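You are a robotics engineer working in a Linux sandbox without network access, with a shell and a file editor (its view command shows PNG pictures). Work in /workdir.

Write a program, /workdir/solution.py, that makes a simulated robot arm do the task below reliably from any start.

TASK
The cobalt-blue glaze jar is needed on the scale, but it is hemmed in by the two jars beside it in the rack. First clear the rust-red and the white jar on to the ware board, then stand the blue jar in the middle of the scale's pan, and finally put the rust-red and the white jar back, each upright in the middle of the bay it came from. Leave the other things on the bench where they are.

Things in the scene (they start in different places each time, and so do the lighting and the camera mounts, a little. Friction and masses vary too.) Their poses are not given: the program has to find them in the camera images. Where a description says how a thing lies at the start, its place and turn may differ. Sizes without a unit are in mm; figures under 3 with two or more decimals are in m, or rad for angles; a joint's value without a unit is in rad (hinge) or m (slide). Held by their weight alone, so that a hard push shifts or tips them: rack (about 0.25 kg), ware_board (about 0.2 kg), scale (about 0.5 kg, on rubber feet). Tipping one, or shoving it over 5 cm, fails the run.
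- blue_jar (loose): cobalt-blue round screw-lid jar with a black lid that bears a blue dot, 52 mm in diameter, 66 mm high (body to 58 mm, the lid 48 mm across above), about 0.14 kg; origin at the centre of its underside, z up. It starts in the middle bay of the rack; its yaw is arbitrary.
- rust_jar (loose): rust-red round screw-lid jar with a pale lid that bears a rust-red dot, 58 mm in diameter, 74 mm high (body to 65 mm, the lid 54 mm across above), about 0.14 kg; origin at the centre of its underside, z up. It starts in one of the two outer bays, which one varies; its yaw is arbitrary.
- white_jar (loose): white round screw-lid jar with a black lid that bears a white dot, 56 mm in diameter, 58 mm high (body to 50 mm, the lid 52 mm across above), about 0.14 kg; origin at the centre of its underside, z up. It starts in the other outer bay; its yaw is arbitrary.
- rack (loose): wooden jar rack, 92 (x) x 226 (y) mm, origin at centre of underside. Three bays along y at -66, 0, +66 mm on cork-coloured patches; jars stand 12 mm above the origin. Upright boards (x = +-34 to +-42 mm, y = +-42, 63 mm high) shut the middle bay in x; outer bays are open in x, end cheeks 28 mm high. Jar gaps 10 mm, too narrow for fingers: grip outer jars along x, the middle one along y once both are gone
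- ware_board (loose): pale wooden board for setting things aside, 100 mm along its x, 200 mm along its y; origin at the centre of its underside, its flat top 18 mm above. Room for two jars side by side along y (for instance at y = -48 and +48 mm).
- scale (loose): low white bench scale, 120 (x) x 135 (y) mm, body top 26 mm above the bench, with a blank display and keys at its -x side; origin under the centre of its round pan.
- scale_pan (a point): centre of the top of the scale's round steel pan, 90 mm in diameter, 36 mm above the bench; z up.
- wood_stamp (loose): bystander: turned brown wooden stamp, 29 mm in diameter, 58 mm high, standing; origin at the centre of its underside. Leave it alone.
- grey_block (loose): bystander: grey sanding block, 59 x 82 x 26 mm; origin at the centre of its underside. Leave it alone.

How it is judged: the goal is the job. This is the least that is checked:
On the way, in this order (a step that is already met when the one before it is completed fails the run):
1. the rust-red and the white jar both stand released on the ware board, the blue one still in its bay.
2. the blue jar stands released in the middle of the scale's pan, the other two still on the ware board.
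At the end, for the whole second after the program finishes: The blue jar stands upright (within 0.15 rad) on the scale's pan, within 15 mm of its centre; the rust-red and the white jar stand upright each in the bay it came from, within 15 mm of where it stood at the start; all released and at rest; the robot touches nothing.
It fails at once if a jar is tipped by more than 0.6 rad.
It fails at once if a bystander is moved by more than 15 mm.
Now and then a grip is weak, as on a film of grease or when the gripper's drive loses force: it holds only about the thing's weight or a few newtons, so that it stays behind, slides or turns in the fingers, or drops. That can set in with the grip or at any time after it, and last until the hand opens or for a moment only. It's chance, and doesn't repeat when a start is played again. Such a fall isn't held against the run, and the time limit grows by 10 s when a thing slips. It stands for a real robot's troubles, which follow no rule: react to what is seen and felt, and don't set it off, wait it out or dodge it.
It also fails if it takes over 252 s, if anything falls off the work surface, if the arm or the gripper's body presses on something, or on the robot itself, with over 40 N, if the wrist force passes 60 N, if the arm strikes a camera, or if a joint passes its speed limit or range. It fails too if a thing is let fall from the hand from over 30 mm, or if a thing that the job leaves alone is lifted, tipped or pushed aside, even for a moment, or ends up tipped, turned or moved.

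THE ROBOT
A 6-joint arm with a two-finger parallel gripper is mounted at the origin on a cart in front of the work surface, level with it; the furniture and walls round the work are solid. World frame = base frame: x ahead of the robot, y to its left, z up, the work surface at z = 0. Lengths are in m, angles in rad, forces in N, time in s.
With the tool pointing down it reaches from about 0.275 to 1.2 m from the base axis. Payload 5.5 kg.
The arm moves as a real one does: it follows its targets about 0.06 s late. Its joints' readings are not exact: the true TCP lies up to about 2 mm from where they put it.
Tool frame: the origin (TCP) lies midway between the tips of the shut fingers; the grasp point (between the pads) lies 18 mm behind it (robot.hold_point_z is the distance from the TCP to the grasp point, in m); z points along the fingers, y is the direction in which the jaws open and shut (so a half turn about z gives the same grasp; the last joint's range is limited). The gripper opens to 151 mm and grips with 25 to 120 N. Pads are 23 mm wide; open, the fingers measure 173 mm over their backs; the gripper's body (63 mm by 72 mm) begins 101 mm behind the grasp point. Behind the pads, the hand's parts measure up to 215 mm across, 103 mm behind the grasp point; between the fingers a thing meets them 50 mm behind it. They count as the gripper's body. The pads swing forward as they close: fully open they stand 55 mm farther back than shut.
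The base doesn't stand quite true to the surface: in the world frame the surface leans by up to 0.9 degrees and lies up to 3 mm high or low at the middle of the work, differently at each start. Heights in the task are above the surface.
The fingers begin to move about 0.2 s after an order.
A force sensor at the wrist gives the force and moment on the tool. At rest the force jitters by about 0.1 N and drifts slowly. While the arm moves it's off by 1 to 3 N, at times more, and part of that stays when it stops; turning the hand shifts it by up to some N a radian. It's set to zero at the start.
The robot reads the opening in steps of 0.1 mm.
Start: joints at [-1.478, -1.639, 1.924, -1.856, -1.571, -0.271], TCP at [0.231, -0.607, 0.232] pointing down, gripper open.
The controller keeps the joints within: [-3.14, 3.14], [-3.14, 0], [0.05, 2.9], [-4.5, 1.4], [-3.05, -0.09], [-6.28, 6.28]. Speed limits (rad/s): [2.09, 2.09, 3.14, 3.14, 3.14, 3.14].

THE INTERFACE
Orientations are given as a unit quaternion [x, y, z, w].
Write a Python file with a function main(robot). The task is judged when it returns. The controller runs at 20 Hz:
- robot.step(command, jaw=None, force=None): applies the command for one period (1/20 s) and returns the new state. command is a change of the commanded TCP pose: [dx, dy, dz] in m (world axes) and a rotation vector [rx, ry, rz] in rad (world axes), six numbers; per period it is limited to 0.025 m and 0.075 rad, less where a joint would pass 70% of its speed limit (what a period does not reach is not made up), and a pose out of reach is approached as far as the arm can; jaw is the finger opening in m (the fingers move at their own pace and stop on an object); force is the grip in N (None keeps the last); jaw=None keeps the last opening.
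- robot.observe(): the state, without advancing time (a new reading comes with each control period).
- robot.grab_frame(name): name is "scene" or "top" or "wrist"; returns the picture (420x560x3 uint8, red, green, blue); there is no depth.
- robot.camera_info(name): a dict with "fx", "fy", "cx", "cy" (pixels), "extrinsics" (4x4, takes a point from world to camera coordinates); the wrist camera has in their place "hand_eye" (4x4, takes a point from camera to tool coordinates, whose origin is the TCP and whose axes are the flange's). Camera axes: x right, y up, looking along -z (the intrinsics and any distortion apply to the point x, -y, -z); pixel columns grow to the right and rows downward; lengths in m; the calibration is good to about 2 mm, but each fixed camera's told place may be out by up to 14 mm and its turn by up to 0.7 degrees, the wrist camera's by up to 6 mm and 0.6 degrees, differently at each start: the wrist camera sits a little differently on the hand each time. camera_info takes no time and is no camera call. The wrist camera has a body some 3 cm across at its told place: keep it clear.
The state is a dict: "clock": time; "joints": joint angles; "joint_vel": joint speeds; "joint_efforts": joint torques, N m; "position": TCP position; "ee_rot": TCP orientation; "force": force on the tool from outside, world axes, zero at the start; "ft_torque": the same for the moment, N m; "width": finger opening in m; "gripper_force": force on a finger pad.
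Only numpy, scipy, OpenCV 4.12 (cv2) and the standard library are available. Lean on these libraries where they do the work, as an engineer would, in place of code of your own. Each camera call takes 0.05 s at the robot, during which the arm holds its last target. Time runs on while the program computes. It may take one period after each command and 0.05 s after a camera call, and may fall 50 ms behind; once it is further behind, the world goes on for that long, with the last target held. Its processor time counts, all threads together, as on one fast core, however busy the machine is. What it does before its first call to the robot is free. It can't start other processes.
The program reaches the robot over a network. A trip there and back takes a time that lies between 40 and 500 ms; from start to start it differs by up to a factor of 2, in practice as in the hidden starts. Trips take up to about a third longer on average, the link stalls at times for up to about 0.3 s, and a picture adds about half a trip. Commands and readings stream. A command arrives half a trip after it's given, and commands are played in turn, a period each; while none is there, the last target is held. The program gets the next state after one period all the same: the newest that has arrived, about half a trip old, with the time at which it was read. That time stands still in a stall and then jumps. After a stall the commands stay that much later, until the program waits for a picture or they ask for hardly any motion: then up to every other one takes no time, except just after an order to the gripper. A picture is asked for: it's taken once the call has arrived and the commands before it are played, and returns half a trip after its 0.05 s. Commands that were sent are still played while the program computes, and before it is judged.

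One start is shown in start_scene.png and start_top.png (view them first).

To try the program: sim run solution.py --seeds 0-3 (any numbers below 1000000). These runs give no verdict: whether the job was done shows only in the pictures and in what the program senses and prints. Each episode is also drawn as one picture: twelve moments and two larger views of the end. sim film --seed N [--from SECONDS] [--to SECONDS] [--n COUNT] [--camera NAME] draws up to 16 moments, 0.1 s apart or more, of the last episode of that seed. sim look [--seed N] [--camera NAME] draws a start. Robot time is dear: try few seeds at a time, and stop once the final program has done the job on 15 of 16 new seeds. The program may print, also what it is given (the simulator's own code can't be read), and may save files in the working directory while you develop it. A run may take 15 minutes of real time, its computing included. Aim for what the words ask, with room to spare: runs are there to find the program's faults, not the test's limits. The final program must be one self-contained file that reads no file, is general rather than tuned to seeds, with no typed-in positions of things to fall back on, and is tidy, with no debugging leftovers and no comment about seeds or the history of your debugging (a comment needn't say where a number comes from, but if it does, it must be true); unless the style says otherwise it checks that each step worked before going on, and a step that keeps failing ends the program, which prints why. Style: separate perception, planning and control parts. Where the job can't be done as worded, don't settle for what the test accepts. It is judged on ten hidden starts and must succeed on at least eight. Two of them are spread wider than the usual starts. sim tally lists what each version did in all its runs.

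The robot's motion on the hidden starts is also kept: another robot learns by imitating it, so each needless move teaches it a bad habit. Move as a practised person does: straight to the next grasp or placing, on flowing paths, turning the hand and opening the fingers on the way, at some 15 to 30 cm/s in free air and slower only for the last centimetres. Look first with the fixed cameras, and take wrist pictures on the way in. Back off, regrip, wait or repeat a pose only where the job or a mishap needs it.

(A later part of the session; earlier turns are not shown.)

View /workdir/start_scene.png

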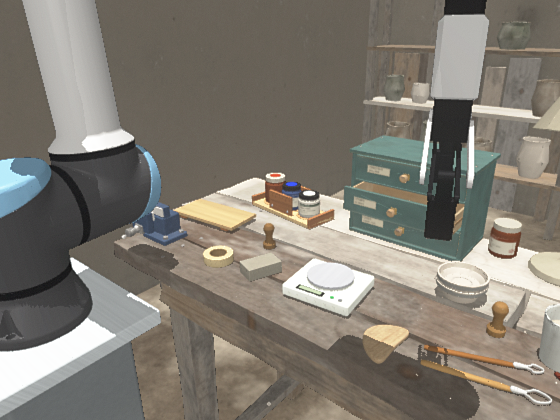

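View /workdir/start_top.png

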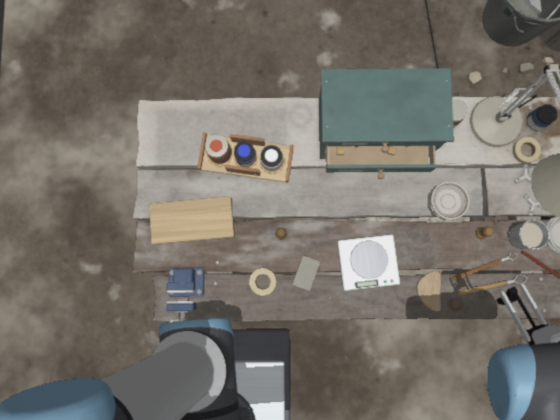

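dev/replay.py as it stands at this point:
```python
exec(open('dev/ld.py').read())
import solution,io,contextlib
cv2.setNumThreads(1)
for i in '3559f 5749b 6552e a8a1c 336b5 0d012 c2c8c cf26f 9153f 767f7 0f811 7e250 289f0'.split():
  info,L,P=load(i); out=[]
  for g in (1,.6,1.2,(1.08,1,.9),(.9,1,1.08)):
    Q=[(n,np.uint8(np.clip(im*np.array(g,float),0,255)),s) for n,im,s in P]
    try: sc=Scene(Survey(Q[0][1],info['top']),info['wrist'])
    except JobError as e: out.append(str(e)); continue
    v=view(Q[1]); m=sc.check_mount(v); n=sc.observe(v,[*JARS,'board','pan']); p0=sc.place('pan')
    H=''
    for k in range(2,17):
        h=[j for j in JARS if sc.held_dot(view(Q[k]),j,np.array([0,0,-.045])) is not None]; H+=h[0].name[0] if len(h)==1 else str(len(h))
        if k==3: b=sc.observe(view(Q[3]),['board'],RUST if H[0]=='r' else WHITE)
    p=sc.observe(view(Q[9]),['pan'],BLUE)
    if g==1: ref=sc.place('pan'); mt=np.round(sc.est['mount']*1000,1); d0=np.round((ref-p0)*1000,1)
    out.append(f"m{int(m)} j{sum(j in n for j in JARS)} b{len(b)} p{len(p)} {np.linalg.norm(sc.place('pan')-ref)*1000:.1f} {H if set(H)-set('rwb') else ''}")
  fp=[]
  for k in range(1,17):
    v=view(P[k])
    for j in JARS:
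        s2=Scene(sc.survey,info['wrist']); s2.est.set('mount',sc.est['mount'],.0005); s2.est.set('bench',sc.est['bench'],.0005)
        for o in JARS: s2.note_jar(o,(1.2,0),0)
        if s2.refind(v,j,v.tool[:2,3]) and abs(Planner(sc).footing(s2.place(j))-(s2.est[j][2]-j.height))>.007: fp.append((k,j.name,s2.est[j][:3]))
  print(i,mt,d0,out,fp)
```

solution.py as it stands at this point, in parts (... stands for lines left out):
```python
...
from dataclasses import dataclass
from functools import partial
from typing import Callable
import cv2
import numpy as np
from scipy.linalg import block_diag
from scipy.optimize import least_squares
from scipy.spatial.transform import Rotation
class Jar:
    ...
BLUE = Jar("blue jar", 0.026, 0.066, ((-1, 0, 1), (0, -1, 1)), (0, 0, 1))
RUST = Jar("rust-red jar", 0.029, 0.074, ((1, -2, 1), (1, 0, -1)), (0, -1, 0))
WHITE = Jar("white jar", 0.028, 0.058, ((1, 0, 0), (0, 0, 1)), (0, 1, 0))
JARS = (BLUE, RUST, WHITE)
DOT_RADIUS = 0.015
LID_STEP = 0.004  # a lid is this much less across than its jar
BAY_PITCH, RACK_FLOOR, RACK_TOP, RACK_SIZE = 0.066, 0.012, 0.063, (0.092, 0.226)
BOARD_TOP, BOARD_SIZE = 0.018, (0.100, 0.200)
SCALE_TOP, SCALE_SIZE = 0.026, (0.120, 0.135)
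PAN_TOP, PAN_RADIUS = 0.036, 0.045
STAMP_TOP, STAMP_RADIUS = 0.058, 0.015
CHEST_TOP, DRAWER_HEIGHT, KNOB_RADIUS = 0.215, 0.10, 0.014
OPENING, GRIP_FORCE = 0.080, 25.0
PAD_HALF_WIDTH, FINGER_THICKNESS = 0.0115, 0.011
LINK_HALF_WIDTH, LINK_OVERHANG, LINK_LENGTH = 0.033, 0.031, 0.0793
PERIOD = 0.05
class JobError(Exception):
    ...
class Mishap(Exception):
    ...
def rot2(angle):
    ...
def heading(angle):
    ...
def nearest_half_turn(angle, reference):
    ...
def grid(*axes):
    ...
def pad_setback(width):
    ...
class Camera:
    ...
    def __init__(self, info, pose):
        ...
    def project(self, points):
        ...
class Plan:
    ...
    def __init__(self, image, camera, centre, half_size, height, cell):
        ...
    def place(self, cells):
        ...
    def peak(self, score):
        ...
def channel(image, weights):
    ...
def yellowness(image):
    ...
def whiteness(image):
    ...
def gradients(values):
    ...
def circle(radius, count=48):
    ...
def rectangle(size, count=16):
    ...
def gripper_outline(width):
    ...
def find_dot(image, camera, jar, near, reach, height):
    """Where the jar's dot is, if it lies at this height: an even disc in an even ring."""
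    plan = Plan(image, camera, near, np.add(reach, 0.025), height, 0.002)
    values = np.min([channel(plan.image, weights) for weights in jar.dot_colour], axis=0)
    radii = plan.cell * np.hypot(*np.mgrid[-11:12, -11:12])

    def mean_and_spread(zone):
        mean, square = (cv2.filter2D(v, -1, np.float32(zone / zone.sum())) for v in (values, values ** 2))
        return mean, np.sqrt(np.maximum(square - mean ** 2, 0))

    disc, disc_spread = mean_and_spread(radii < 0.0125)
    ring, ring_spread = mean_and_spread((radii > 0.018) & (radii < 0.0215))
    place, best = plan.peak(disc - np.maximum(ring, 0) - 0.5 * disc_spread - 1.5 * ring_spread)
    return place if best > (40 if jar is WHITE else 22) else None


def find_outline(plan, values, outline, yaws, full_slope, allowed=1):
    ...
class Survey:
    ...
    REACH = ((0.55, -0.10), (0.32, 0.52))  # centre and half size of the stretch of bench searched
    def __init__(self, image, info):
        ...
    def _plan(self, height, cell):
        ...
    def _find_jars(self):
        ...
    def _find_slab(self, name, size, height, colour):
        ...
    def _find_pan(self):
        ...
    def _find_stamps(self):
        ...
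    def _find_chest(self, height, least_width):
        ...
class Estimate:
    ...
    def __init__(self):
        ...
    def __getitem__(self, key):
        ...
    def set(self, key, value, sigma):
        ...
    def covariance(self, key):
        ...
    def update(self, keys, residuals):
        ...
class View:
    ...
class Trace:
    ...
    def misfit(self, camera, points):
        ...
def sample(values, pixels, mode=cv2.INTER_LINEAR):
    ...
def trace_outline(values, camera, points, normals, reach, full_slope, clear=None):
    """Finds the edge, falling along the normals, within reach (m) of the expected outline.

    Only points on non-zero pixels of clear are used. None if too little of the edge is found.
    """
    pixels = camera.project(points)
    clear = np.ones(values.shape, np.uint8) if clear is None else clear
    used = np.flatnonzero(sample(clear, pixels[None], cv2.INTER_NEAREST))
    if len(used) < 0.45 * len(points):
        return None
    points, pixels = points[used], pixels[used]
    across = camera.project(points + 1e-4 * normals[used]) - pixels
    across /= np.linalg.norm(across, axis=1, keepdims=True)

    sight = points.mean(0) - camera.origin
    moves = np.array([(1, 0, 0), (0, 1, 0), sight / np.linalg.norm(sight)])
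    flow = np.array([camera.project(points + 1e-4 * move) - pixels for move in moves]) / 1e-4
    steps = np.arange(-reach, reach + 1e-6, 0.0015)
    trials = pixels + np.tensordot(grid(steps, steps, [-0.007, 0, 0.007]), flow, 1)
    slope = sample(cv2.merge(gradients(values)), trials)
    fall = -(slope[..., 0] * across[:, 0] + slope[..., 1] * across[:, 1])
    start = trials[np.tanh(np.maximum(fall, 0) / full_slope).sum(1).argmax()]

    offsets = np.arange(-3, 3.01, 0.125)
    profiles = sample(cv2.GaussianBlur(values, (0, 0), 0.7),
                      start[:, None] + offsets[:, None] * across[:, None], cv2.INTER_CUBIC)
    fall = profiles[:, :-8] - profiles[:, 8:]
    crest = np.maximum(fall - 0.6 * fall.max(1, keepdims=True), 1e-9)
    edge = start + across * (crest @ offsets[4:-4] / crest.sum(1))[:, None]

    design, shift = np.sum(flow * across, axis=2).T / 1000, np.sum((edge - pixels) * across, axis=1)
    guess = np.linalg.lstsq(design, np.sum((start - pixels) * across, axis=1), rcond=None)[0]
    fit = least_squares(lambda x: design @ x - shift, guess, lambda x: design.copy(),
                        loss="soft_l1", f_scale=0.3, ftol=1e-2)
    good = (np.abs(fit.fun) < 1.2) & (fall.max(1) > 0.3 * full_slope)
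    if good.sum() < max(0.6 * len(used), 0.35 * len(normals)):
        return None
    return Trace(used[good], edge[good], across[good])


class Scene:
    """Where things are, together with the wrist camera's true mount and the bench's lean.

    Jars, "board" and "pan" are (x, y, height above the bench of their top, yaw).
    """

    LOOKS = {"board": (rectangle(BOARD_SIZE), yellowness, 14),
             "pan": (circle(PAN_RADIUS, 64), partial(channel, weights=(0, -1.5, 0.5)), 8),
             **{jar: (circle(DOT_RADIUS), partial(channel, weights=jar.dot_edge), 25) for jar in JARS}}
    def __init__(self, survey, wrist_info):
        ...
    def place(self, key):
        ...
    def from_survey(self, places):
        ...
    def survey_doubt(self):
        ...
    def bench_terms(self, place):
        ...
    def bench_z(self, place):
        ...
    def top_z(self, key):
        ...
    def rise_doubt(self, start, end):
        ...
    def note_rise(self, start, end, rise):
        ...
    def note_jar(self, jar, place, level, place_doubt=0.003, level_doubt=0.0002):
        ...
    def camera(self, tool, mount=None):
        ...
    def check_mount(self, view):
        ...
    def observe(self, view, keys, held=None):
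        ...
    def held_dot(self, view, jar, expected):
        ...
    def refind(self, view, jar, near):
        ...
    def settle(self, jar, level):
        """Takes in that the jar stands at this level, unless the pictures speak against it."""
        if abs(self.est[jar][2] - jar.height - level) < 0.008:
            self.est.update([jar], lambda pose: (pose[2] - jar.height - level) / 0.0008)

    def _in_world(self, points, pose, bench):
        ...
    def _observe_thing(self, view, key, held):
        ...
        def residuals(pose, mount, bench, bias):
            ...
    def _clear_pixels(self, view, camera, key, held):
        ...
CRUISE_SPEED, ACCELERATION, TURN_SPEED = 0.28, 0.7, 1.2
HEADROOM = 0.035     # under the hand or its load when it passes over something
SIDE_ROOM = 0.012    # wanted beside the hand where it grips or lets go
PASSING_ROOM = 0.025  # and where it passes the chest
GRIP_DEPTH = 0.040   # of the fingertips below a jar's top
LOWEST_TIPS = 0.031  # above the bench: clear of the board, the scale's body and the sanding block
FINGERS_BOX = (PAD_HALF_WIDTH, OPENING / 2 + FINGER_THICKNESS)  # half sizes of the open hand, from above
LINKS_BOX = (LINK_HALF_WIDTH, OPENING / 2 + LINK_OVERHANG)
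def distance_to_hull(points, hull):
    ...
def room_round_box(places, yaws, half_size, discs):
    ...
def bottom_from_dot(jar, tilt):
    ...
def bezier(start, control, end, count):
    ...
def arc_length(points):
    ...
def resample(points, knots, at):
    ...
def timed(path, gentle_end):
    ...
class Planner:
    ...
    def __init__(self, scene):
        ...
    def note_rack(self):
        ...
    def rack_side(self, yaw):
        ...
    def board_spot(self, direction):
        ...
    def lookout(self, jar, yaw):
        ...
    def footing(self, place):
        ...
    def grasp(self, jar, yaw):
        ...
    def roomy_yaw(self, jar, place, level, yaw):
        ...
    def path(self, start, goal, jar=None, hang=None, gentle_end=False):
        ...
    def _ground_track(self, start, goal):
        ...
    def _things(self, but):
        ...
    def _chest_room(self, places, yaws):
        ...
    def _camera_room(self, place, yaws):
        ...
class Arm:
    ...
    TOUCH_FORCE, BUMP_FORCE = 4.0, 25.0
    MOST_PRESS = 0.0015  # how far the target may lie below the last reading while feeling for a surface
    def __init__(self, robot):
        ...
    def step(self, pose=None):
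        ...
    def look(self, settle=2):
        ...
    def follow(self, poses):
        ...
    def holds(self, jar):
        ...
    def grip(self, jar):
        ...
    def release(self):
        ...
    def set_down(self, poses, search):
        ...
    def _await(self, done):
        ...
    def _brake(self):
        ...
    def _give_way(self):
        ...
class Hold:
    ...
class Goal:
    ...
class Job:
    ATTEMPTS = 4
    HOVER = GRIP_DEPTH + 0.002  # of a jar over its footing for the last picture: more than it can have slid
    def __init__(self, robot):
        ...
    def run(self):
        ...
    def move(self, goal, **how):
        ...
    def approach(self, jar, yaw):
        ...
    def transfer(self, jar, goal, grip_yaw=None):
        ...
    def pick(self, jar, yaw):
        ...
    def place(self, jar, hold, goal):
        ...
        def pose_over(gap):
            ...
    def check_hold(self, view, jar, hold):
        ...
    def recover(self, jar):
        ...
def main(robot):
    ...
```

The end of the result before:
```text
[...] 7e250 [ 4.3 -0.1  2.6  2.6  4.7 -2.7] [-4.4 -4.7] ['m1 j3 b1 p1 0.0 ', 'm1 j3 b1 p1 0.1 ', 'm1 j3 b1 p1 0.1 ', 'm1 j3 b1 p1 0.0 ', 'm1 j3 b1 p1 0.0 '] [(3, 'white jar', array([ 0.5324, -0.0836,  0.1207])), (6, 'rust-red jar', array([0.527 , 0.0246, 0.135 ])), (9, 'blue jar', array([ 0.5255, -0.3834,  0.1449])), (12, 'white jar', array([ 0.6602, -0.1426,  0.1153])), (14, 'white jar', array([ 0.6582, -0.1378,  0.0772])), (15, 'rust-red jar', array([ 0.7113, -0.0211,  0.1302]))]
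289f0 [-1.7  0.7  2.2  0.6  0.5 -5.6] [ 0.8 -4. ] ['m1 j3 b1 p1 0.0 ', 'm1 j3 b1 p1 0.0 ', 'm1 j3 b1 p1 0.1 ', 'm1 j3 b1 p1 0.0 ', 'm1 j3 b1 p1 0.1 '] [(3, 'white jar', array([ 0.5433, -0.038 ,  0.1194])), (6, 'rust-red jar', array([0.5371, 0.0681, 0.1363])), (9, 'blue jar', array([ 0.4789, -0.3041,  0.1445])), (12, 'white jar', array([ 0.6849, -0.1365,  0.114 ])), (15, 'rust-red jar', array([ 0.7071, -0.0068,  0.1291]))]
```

```bash
cd /workdir; python3 - <<'E'
exec(open('dev/ed.py').read())
rep("(40 if jar is WHITE else 22)","(25 if jar is WHITE else 10)")
rep("jar.height - level) < 0.008:\n            self.est","jar.height - level) < 0.011:\n            self.est")
rep("weights=jar.dot_edge), 25)","weights=jar.dot_edge), 16)")
rep("(0, -1.5, 0.5)), 8)","(0, -1.5, 0.5)), 6)")
save()
E
sed -i 's/(1,.6,1.2/(1,.45,1.2/; s/if s2.refind(v,j,v.tool\[:2,3\]) and/if s2.refind(v,j,v.tool[:2,3]) and np.linalg.norm(s2.place(j)-v.tool[:2,3])>.01 and/' dev/replay.py
cat >> dev/replay.py <<'E'
for i,j in (('aeb79',RUST),('8207e',RUST),('b8510',WHITE)):
    info,L,P=load(i); print([Scene(Survey(P[0][1],info['top']),info['wrist']).refind(view(p),j,p[2]['position'][:2]) for p in P[-3:]])
E
python3 dev/replay.py; sed -n '/^# Planning/,$p' solution.py; awk 'length>120' solution.py
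```

```text
3559f [ 2.9  2.4 -0.7 -2.6 -0.  -7. ] [ 0.1 -2.9] ['m1 j3 b1 p1 0.0 ', 'm1 j3 b1 p1 0.2 ', 'm1 j3 b1 p1 0.2 ', 'm1 j3 b1 p1 0.1 ', 'm1 j3 b1 p1 0.0 '] [(1, 'white jar', array([ 0.6996, -0.0289,  0.0771]))]
5749b [-2.2 -0.1 -3.8  3.   0.9  2.1] [ 0.4 -3. ] ['m1 j3 b1 p1 0.0 ', 'm1 j3 b1 p1 0.2 ', 'm1 j3 b1 p1 0.2 ', 'm1 j3 b1 p1 0.0 ', 'm1 j3 b1 p1 0.0 '] []
6552e [-0.2  1.4  0.5  5.1 -0.3  3.6] [2.1 1.2] ['m1 j3 b1 p1 0.0 ', 'm1 j3 b1 p1 0.1 ', 'm1 j3 b1 p1 0.2 ', 'm1 j3 b1 p1 0.0 ', 'm1 j3 b1 p1 0.0 '] [(9, 'rust-red jar', array([ 0.4986, -0.1086,  0.1078]))]
a8a1c [ 5.1  1.9 -1.2 11.   5.9  2.6] [-2.6  2.9] ['m1 j3 b1 p1 0.0 ', 'm1 j3 b1 p1 0.4 ', 'm1 j3 b1 p0 3.9 ', 'm1 j3 b1 p1 0.7 ', 'm1 j3 b1 p1 1.9 '] []
336b5 [ 3.3 -0.4  0.3  0.4  4.  -0.2] [-0.6 -2.6] ['m1 j3 b1 p1 0.0 ', 'm1 j3 b1 p1 0.1 ', 'm1 j3 b1 p1 0.3 ', 'm1 j3 b1 p1 0.0 ', 'm1 j3 b1 p1 0.1 '] []
0d012 [ 0.5  5.4  1.6 -4.6  5.4 -0.8] [-2.4 -0.6] ['m1 j3 b1 p1 0.0 ', 'm1 j3 b1 p1 0.2 ', 'm1 j3 b1 p1 0.4 ', 'm1 j3 b1 p1 0.0 ', 'm1 j3 b1 p1 0.0 '] [(9, 'white jar', array([ 0.46  , -0.077 ,  0.1025]))]
c2c8c [ 1.2 -0.4  0.4 -4.4  5.2 -0.9] [-5.2  0.8] ['m1 j3 b1 p1 0.0 ', 'm1 j3 b1 p1 0.4 ', 'm1 j3 b1 p0 5.1 ', 'm1 j3 b1 p1 0.1 ', 'm1 j3 b1 p1 0.0 '] []
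cf26f [ 0.7  0.6  1.3 -2.   3.2  0.6] [-0.3  0.9] ['m1 j3 b1 p1 0.0 ', 'm1 j3 b1 p1 0.1 ', 'm1 j3 b1 p1 0.1 ', 'm1 j3 b1 p1 0.0 ', 'm1 j3 b1 p1 0.0 '] []
9153f [ 0.2  1.4 -5.   0.8  2.9  5.3] [-1.   1.5] ['m1 j3 b1 p1 0.0 ', 'm1 j3 b1 p1 0.1 ', 'm1 j3 b1 p1 0.1 ', 'm1 j3 b1 p1 0.1 ', 'm1 j3 b1 p1 0.0 '] []
767f7 [3.8 2.2 1.8 2.9 5.3 1.7] [0.6 1.4] ['m1 j3 b1 p1 0.0 ', 'm1 j3 b1 p1 0.2 ', 'm1 j3 b1 p1 0.1 ', 'm1 j3 b1 p1 0.0 ', 'm1 j3 b1 p1 0.0 '] [(13, 'blue jar', array([0.5077, 0.0648, 0.0941]))]
0f811 [ 3.5  3.5  0.1 -5.8  3.7 -1.3] [-0.2 -0.6] ['m1 j3 b1 p1 0.0 ', 'm1 j3 b1 p1 0.0 ', 'm1 j3 b1 p1 0.1 ', 'm1 j3 b1 p1 0.0 ', 'm1 j3 b1 p1 0.0 '] []
7e250 [ 4.3 -0.1  2.6  2.6  4.7 -2.7] [-4.4 -4.6] ['m1 j3 b1 p1 0.0 ', 'm1 j3 b1 p1 0.1 ', 'm1 j3 b1 p1 0.1 ', 'm1 j3 b1 p1 0.0 ', 'm1 j3 b1 p1 0.0 '] [(14, 'white jar', array([ 0.6582, -0.1378,  0.0772]))]
289f0 [-1.7  0.7  2.2  0.6  0.5 -5.6] [ 0.8 -4. ] ['m1 j3 b1 p1 0.0 ', 'm1 j3 b1 p1 0.0 ', 'm1 j3 b1 p1 0.1 ', 'm1 j3 b1 p1 0.0 ', 'm1 j3 b1 p1 0.1 '] []
[False, False, False]
[False, False, False]
[False, False, True]
# Planning
# ======================================================================================

CRUISE_SPEED, ACCELERATION, TURN_SPEED = 0.28, 0.7, 1.2
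HEADROOM = 0.035     # under the hand or its load when it passes over something
SIDE_ROOM = 0.012    # wanted beside the hand where it grips or lets go
PASSING_ROOM = 0.025  # and where it passes the chest
GRIP_DEPTH = 0.040   # of the fingertips below a jar's top
LOWEST_TIPS = 0.031  # above the bench: clear of the board, the scale's body and the sanding block
FINGERS_BOX = (PAD_HALF_WIDTH, OPENING / 2 + FINGER_THICKNESS)  # half sizes of the open hand, from above
LINKS_BOX = (LINK_HALF_WIDTH, OPENING / 2 + LINK_OVERHANG)


def distance_to_hull(points, hull):
    """Distance of points from a convex polygon; negative inside it."""
    edges = np.roll(hull, -1, axis=0) - hull
    arms = points[..., None, :] - hull
    share = np.clip(np.sum(arms * edges, axis=-1) / np.sum(edges ** 2, axis=-1), 0, 1)
    distance = np.linalg.norm(arms - share[..., None] * edges, axis=-1).min(-1)
    side = edges[:, 0] * arms[..., 1] - edges[:, 1] * arms[..., 0]
    return np.where((side > 0).all(-1) | (side < 0).all(-1), -distance, distance)


def room_round_box(places, yaws, half_size, discs):
    """Least gap between a box, at each place and yaw, and discs given as rows (x, y, radius)."""
    arms = discs[:, :2] - np.reshape(places, (-1, 1, 2))
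    c, s = np.reshape(heading(yaws), (2, -1, 1))
    local = np.stack([c * arms[..., 0] + s * arms[..., 1], c * arms[..., 1] - s * arms[..., 0]], -1)
    outside = np.abs(local) - half_size
    gaps = np.linalg.norm(np.maximum(outside, 0), axis=-1) + np.minimum(outside.max(-1), 0) - discs[:, 2]
    return gaps.min(-1, initial=np.inf)


def bottom_from_dot(jar, tilt):
    """From a held jar's dot: how far aside the middle of its bottom is, and how far down its lowest point."""
    tilt = tilt if abs(tilt) > 0.06 else 0  # less is within the error of measurement
    return jar.height * np.sin(tilt), jar.height * np.cos(tilt) + jar.radius * abs(np.sin(tilt))


def bezier(start, control, end, count):
    t = np.linspace(0, 1, count)[:, None]
    return (1 - t) ** 2 * np.array(start) + 2 * t * (1 - t) * np.array(control) + t ** 2 * np.array(end)


def arc_length(points):
    return np.r_[0, np.cumsum(np.linalg.norm(np.diff(points, axis=0), axis=1))]


def resample(points, knots, at):
    return np.column_stack([np.interp(at, knots, column) for column in points.T])


def timed(path, gentle_end):
    """One pose a period along the path, within the speed and acceleration limits."""
    steps = np.abs(np.diff(path, axis=0))
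    lengths = np.maximum(np.linalg.norm(steps[:, :3], axis=1), steps[:, 3] * CRUISE_SPEED / TURN_SPEED)
    knots = np.r_[0, np.cumsum(lengths)]
    if knots[-1] < 1e-4:
        return path[-1:]
    s, ds = np.linspace(0, knots[-1], int(knots[-1] / 0.002) + 5, retstep=True)
    path = resample(path, knots, s)
    bend = np.linalg.norm(np.gradient(np.gradient(path[:, :3], ds, axis=0), ds, axis=0), axis=1)
    limit = np.minimum(CRUISE_SPEED, np.sqrt(1.5 * ACCELERATION / (bend + 1e-6)))
    if gentle_end:
        limit = np.minimum(limit, 0.025 + 4 * (s[-1] - s))
    limit[[0, -1]] = 0
    speed = np.sqrt(np.min(limit ** 2 + 2 * ACCELERATION * np.abs(s[:, None] - s), axis=1))
    times = np.r_[0, np.cumsum(2 * ds / (speed[1:] + speed[:-1]))]
    return resample(path, times, np.linspace(0, times[-1], int(times[-1] / PERIOD) + 2)[1:])


class Planner:
    """Chooses hand poses and paths that keep clear of the things in the scene."""

    def __init__(self, scene):
        self.scene = scene
        self.note_rack()

    def note_rack(self):
        """Takes the rack's pose from the three jars that stand in it."""
        places = {jar: self.scene.place(jar) for jar in JARS}
        row = places[RUST] - places[WHITE]
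        row /= np.linalg.norm(row)
        self.rack = np.mean(list(places.values()), axis=0)
        self.row_yaw = np.arctan2(row[1], row[0])
        self.bays = {RUST: self.rack + BAY_PITCH * row, WHITE: self.rack - BAY_PITCH * row}

    def rack_side(self, yaw):
        """The yaw for the outer bays that is nearest to this one and keeps the camera off the chest."""
        near = nearest_half_turn(self.row_yaw, yaw)
        if all(self._camera_room(bay, near) > SIDE_ROOM for bay in self.bays.values()):
            return near
        return near - np.copysign(np.pi, near - yaw)

    def board_spot(self, direction):
        """The one of the board's two spots that lies towards the direction, eased away from a close chest."""
        yaw = self.scene.est["board"][3]
        along = heading(yaw + np.pi / 2)
        spot = self.scene.place("board") + np.copysign(0.054, along @ direction) * along
        spots = np.linspace(spot, spot - 0.01 * heading(yaw), 6)
        return spots[np.argmax(np.minimum(self._chest_room(spots, 0), SIDE_ROOM))]

    def lookout(self, jar, yaw):
        """A pose above an outer jar, moved along the rack if the chest may be too close."""
        places = np.linspace(self.scene.place(jar), self.rack, 12)
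        room = np.minimum(self._chest_room(places, yaw), SIDE_ROOM + 3 * self.scene.survey_doubt())
        return np.r_[places[np.argmax(room)], RACK_FLOOR + RUST.height + HEADROOM + 0.005, yaw]

    def footing(self, place):
        """The height above the bench of what a jar at this place would stand on."""
        scene, spot = self.scene, np.array([[*place, 0]])
        if room_round_box(self.rack, self.row_yaw + np.pi / 2, np.divide(RACK_SIZE, 2), spot) < 0:
            return RACK_FLOOR
        if room_round_box(scene.place("board"), scene.est["board"][3], np.divide(BOARD_SIZE, 2), spot) < 0:
            return BOARD_TOP
        return PAN_TOP if np.linalg.norm(place - scene.place("pan")) < PAN_RADIUS else 0

    def grasp(self, jar, yaw):
        """The pose in which to grip the jar, turned as little as may be from yaw."""
        place = self.scene.place(jar)
        along, across = np.abs(rot2(-self.row_yaw) @ (place - self.rack))
        if along < RACK_SIZE[1] / 2 and across < 0.02:
            square = self.row_yaw + (np.pi / 2 if along < BAY_PITCH / 2 else 0)
            yaw = nearest_half_turn(square, yaw)
        level = self.scene.est[jar][2] - jar.height
        tips = max(self.scene.top_z(jar) - GRIP_DEPTH, self.scene.bench_z(place) + LOWEST_TIPS)
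        return np.r_[place, tips - pad_setback(2 * jar.radius), self.roomy_yaw(jar, place, level, yaw)]

    def roomy_yaw(self, jar, place, level, yaw):
        """The yaw nearest to the given one at which the open hand has room round the jar."""
        turns = np.radians(np.arange(-180, 181, 3))
        yaws = yaw + turns
        things = self._things(jar)
        things = things[things[:, 3] > level + jar.height - GRIP_DEPTH]
        taller = things[things[:, 3] > level + jar.height]
        room = np.min([room_round_box(place, yaws, FINGERS_BOX, things) + 0.004,
                       room_round_box(place, yaws, LINKS_BOX, taller) + 0.008,
                       self._chest_room(place, yaws), self._camera_room(place, yaws) + 0.01], axis=0)
        return yaws[np.argmax(np.minimum(room, SIDE_ROOM) - 0.002 * np.abs(turns))]

    def path(self, start, goal, jar=None, hang=None, gentle_end=False):
        """Up, across and down in one sweep. jar is carried, its bottom hang below the TCP."""
        track = self._ground_track(start, goal)
        s = arc_length(track[:, :2])
        if s[-1] < 0.012 and abs(goal[3] - start[3]) < 0.2:
            above = np.r_[goal[:2], start[2], goal[3]] if goal[2] < start[2] else np.r_[start[:2], goal[2], start[3]]
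            return timed(bezier(start, 0.7 * above + 0.3 * min(start, goal, key=lambda p: p[2]), goal, 30), gentle_end)

        things = self._things(jar)
        passed = np.linalg.norm(things[:, None, :2] - track[:, :2], axis=2).min(1) < things[:, 2] + 0.06
        tallest = self.scene.bench_z(goal) + things[passed, 3].max(initial=STAMP_TOP)
        level = tallest + HEADROOM + (hang if jar else -pad_setback(OPENING))
        up, down = max(level, start[2]), max(level, goal[2])
        corner = min(0.09 / max(s[-1], 1e-3), 0.5)
        profile = np.vstack([  # (share of the track, height)
            (0, start[2]),
            bezier((0, max(up - 0.04, start[2])), (0, up), (corner, up + corner * (down - up)), 30),
            np.linspace((corner, up + corner * (down - up)), (1 - corner, down - corner * (down - up)), 60),
            bezier((1 - corner, down - corner * (down - up)), (1, down), (1, max(down - 0.04, goal[2])), 30),
            (1, goal[2])])
        flat = resample(track, np.linspace(0, 1, len(track)), profile[:, 0])
        return timed(np.c_[flat[:, :2], profile[:, 1], flat[:, 2]], gentle_end)

    def _ground_track(self, start, goal):
        """(x, y, yaw) from start to goal, bowed no more than is needed to get round the chest."""
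        ends = np.array([start, goal])[:, [0, 1, 3]]
        end_room = self._chest_room(ends[:, :2], ends[:, 2]) - 0.002
        sideways = np.linspace(-0.24, 0.24, 13)
        for bows in (np.zeros((1, 3)), grid(np.linspace(-0.24, 0, 9), sideways, [0])):
            controls = ends.mean(0) + bows
            probes = bezier(ends[0], controls[:, None], ends[1], 25)
            room = self._chest_room(probes[..., :2], probes[..., 2].ravel()).reshape(len(bows), -1)
            from_ends = np.linalg.norm(probes[..., None, :2] - ends[:, :2], axis=-1)
            wanted = np.minimum(PASSING_ROOM + 2 * self.scene.survey_doubt(), (end_room + 0.1 * from_ends).min(-1))
            lack = np.maximum(wanted - room, 0).max(1)
            best = np.argmin(np.linalg.norm(np.diff(probes[..., :2], axis=1), axis=2).sum(1) + 30 * lack)
            if lack[best] == 0:
                break
        if room[best].min() < min(0, end_room.min() - 0.003):
            raise JobError("there is no way round the drawer chest")
        return bezier(ends[0], controls[best], ends[1], 121)

    def _things(self, but):
        """Standing things as rows (x, y, radius, height): jars, stamps and the rack's upright boards."""
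        scene = self.scene
        boards = grid(np.linspace(-0.038, 0.038, 9), (-0.038, 0.038)) @ rot2(self.row_yaw).T + self.rack
        rows = [(*place, 0.005, RACK_TOP) for place in boards]
        rows += [(*place, STAMP_RADIUS, STAMP_TOP) for place in scene.from_survey(scene.survey.stamps)]
        rows += [(*scene.place(jar), jar.radius, scene.est[jar][2]) for jar in JARS if jar is not but]
        return np.array(rows)

    def _chest_room(self, places, yaws):
        hull = self.scene.from_survey(self.scene.survey.chest)
        loop = np.r_[hull, hull[:1]]
        s = arc_length(loop)
        rim = resample(loop, s, np.r_[s, np.arange(0, s[-1], 0.012)])
        knob = self.scene.from_survey(self.scene.survey.knob)
        discs = np.r_[np.c_[rim, np.zeros(len(rim))], np.c_[knob, KNOB_RADIUS]]
        return room_round_box(places, yaws, LINKS_BOX, discs)

    def _camera_room(self, place, yaws):
        cameras = place + self.scene.wrist_info["hand_eye"][0][3] * heading(yaws).T
        return distance_to_hull(cameras, self.scene.from_survey(self.scene.survey.chest_top)) - 0.015


# ======================================================================================
# Control
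# ======================================================================================

class Arm:
    """Streams poses to the robot and watches the readings, which come back late."""

    TOUCH_FORCE, BUMP_FORCE = 4.0, 25.0
    MOST_PRESS = 0.0015  # how far the target may lie below the last reading while feeling for a surface

    def __init__(self, robot):
        self.robot = robot
        self.state = robot.observe()
        x_axis = Rotation.from_quat(self.state["ee_rot"]).apply((1, 0, 0))
        self.pose = np.r_[self.state["position"], np.arctan2(x_axis[1], x_axis[0])]
        self.velocity = np.zeros(4)  # per period
        self.jaw = OPENING
        self.held = None

    def step(self, pose=None):
        self.velocity = np.zeros(4) if pose is None else pose - self.pose
        self.pose = self.pose + self.velocity
        command = [*self.velocity[:3], 0, 0, self.velocity[3]]
        self.state = self.robot.step(command, jaw=self.jaw, force=GRIP_FORCE)

    def look(self, settle=2):
        for _ in range(settle):
            self.step()
        image = self.robot.grab_frame("wrist")
        self.state = self.robot.observe()
        self._await(lambda: np.linalg.norm(self.state["position"] - self.pose[:3]) < 0.002)
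        tool = np.eye(4)
        tool[:3, :3] = Rotation.from_quat(self.state["ee_rot"]).as_matrix()
        tool[:3, 3] = self.state["position"]
        return View(np.float32(image), tool, self.state["width"])

    def follow(self, poses):
        """Moves along the poses; a Mishap if the hand meets something or loses its jar."""
        rest = np.array(self.state["force"])
        for pose in poses:
            self.step(pose)
            force = np.array(self.state["force"])
            if min(np.linalg.norm(force), np.linalg.norm(force - rest)) > self.BUMP_FORCE:
                self._give_way()
                raise Mishap("the hand met something on its way")
            if self.held and not self.holds(self.held):
                self._brake()
                raise Mishap("it slipped out of the fingers")

    def holds(self, jar):
        return -LID_STEP - 0.005 < self.state["width"] - 2 * jar.radius < 0.004

    def grip(self, jar):
        """Closes on the jar and returns a picture taken while waiting for the result."""
        self.jaw = 2 * jar.radius - 0.02
        view = self.look(settle=8)
        if not self._await(lambda: self.holds(jar) and self.state["gripper_force"] > 0.5 * GRIP_FORCE):
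            raise Mishap(f"the grip is poor ({1000 * self.state['width']:.0f} mm, {self.state['gripper_force']:.0f} N)")
        self.held = jar
        return view

    def release(self):
        """Opens the hand and returns a picture taken while waiting for the result."""
        self.jaw, self.held = OPENING, None
        view = self.look(settle=7)
        if not self._await(lambda: self.state["width"] > OPENING - 0.006):
            raise JobError("the hand does not open")
        return view

    def set_down(self, poses, search):
        """Lowers the jar along the poses, then by up to search more. The TCP height at touch, or None."""
        hanging = self.state["force"][2]
        floor = poses[-1][2] - search
        pushes = [0, 0, 0]
        for count in range(len(poses) + 100):
            if count < len(poses):
                self.step(poses[count])
            else:
                z = max(self.pose[2] - 0.0004, self.state["position"][2] - self.MOST_PRESS, floor)
                self.step(np.r_[self.pose[:2], min(z, self.pose[2]), self.pose[3]])
            height = self.state["position"][2]
            pushes.append(self.state["force"][2] - hanging)
            steady_push = min(pushes[-4:]) if height < poses[-1][2] + 0.002 else 0
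            if max(pushes[-1], 2 * steady_push) > self.TOUCH_FORCE:
                self._give_way()
                return height
            if not self.holds(self.held):
                self._brake()
                raise Mishap("it slipped out of the fingers")
            if height < floor + 0.0002:
                break
        return None

    def _await(self, done):
        """Holds still until the readings satisfy done(), for no longer than a stalled link needs."""
        for _ in range(12):
            if done():
                return True
            self.step()
        return False

    def _brake(self):
        velocity = self.velocity
        for share in (0.8, 0.6, 0.4, 0.2):
            self.step(self.pose + share * np.r_[velocity[:2], max(velocity[2], 0), velocity[3]])

    def _give_way(self):
        """Takes the target back to where the hand was last reported to be."""
        target = np.r_[self.state["position"], self.pose[3]]
        for pose in np.linspace(self.pose, target, int(np.linalg.norm(target - self.pose) / 0.015) + 2)[1:]:
            self.step(pose)


# ======================================================================================
# The job
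# ======================================================================================

@dataclass
class Hold:
    """How a jar sits in the hand."""
    origin: np.ndarray  # where it was picked up
    dot: np.ndarray     # see Scene.held_dot
    offset: float       # of the middle of its bottom along the tool's x axis
    hang: float         # of its lowest point below the TCP
    doubt: float        # standard error of hang


@dataclass
class Goal:
    """Where a jar is to stand."""
    support: str
    place: Callable  # gives the present estimate of (x, y)
    level: float     # above the bench
    tolerance: float
    yaw: float = None  # of the hand, where that matters


class Job:
    ATTEMPTS = 4
    HOVER = GRIP_DEPTH + 0.002  # of a jar over its footing for the last picture: more than it can have slid

    def __init__(self, robot):
        self.arm = Arm(robot)
        survey = Survey(robot.grab_frame("top"), robot.camera_info("top"))
        self.scene = Scene(survey, robot.camera_info("wrist"))
        self.planner = Planner(self.scene)
        self.touched = {"rack"}  # supports whose height is known from a jar held on them

    def run(self):
        arm, scene, planner = self.arm, self.scene, self.planner
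        side = planner.rack_side(arm.pose[3])
        ahead = heading(side)  # the camera's side of the hand, where it sees best
        first, second = sorted((RUST, WHITE), key=lambda jar: scene.place(jar) @ ahead)
        self.approach(first, side)

        self.transfer(first, Goal("board", lambda: planner.board_spot(-ahead), BOARD_TOP, 0.012), side)
        self.transfer(second, Goal("board", lambda: planner.board_spot(ahead), BOARD_TOP, 0.012), side)
        self.transfer(BLUE, Goal("pan", lambda: scene.place("pan"), PAN_TOP, 0.006))
        for jar in sorted((RUST, WHITE), key=lambda jar: np.linalg.norm(scene.place(jar) - arm.pose[:2])):
            self.transfer(jar, Goal("rack", partial(planner.bays.get, jar), RACK_FLOOR, 0.006, side), side)
        self.move(arm.pose + (0, 0, GRIP_DEPTH + HEADROOM, 0))

    def move(self, goal, **how):
        self.arm.follow(self.planner.path(self.arm.pose, goal, **how))

    def approach(self, jar, yaw):
        """Comes in above the first jar and measures the rack from there."""
        arm, scene = self.arm, self.scene
        pose = self.planner.lookout(jar, yaw)
        seen, mount_checked = set(), False
        for _ in range(self.ATTEMPTS):
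            self.move(pose)
            view = arm.look()
            mount_checked = mount_checked or scene.check_mount(view)
            seen.update(scene.observe(view, [*JARS, "board", "pan"]))
            if mount_checked and seen >= set(JARS):
                self.planner.note_rack()
                return
            pose = np.r_[(pose[:2] + scene.place(BLUE)) / 2, pose[2] + 0.02, yaw]
        raise JobError("the wrist camera does not show the fingers and the three jars in the rack")

    def transfer(self, jar, goal, grip_yaw=None):
        """Stands the jar at the goal, trying again after a mishap."""
        arm, scene = self.arm, self.scene
        hold = None
        for _ in range(self.ATTEMPTS):
            try:
                hold = hold or self.pick(jar, grip_yaw)
                self.place(jar, hold, goal)
            except Mishap as mishap:
                print(f"{jar.name}: {mishap}")
                if hold and arm.held and arm.holds(jar):
                    self.check_hold(arm.look(), jar, hold)
                    continue
                self.recover(jar)
            hold = None
            miss = np.linalg.norm(scene.place(jar) - goal.place())
            print(f"{jar.name}: stands {1000 * miss:.1f} mm from its place on the {goal.support}")
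            if miss < goal.tolerance and abs(scene.est[jar][2] - jar.height - goal.level) < 0.008:
                return
        raise JobError(f"the {jar.name} is not on the {goal.support} after {self.ATTEMPTS} attempts")

    def pick(self, jar, yaw):
        arm, scene = self.arm, self.scene
        self.move(self.planner.grasp(jar, arm.pose[3] if yaw is None else yaw), gentle_end=True)
        view = arm.grip(jar)
        scene.observe(view, [other for other in JARS if other is not jar], held=jar)
        top = view.tool[2, 3] - scene.top_z(jar)
        dot = scene.held_dot(view, jar, np.array([0, 0, top]))
        if dot is None or abs(dot[0] + 0.02 * np.sin(dot[3])) > 0.008:
            raise Mishap("it does not sit between the pads")
        lean, drop = bottom_from_dot(jar, dot[3])
        return Hold(scene.place(jar), dot, dot[0] + lean, top + drop, np.sqrt(scene.est.covariance(jar)[2, 2]))

    def place(self, jar, hold, goal):
        arm, scene, planner = self.arm, self.scene, self.planner
        yaw = planner.roomy_yaw(jar, goal.place(), goal.level, arm.pose[3] if goal.yaw is None else goal.yaw)

        def pose_over(gap):
            place = goal.place()
            return np.r_[place - hold.offset * heading(yaw), scene.bench_z(place) + goal.level + hold.hang + gap, yaw]

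        self.move(pose_over(self.HOVER), jar=jar, hang=hold.hang)
        view = arm.look()
        landmarks = scene.LOOKS.keys() & {goal.support}
        scene.observe(view, landmarks, held=jar)
        self.check_hold(view, jar, hold)

        doubt = np.linalg.norm([hold.doubt, scene.rise_doubt(hold.origin, goal.place()),
                                0 if goal.support in self.touched else 0.0008])
        self.touched.add(goal.support)
        gap = 2 * doubt - 0.0012  # a well-known surface is met directly, any other is felt for
        touch = arm.set_down(planner.path(arm.pose, pose_over(gap), jar, hold.hang, gentle_end=True),
                             gap + 2 * doubt + 0.003)
        if touch is not None and hold.doubt < 0.0005 and abs(touch - pose_over(0)[2]) < 3 * doubt + 0.001:
            scene.note_rise(hold.origin, goal.place(), touch - hold.hang - goal.level - scene.bench_z(hold.origin))
        scene.note_jar(jar, goal.place(), goal.level)
        if jar not in scene.observe(arm.release(), [jar, *landmarks]):
            raise Mishap("it is not seen where it was set down")

    def check_hold(self, view, jar, hold):
        """Corrects the hold if the jar has moved in the fingers."""
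        dot = self.scene.held_dot(view, jar, hold.dot)
        if dot is None:
            hold.doubt = 0.012
            return
        camera = self.scene.camera(np.eye(4))
        if np.linalg.norm(camera.project(dot[:3]) - camera.project(hold.dot[:3])) > 1 or dot[2] - hold.dot[2] > 0.004:
            print(f"{jar.name}: has slid {1000 * (dot[2] - hold.dot[2]):.0f} mm and leans {dot[3]:.2f} rad")
            lean, drop = bottom_from_dot(jar, dot[3])
            hold.hang += dot[2] + drop - hold.dot[2] - bottom_from_dot(jar, hold.dot[3])[1]
            hold.dot, hold.offset, hold.doubt = dot, dot[0] + lean, np.hypot(hold.doubt, 0.002)

    def recover(self, jar):
        """Frees the hand and finds the jar again, from higher up if need be."""
        arm, scene = self.arm, self.scene
        reported = np.array(arm.state["position"])
        near = reported[:2] if arm.held else scene.place(jar)
        found = np.linalg.norm(reported - arm.pose[:3]) < 0.003 and scene.refind(arm.release(), jar, near)
        arm.jaw, arm.held = OPENING, None
        for height in (0.13, 0.22, 0.32):
            if not found:
                self.move(np.r_[near, height, self.planner.roomy_yaw(jar, near, height, arm.pose[3])])
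                found = scene.refind(arm.look(), jar, near)
        if not found:
            raise JobError(f"the {jar.name} is not seen standing upright; it may have fallen over")
        scene.settle(jar, self.planner.footing(scene.place(jar)))


def main(robot):
    cv2.setNumThreads(1)
    try:
        Job(robot).run()
        print("Done.")
    except (JobError, Mishap) as error:
        print(f"Stopped: {error}.")
```

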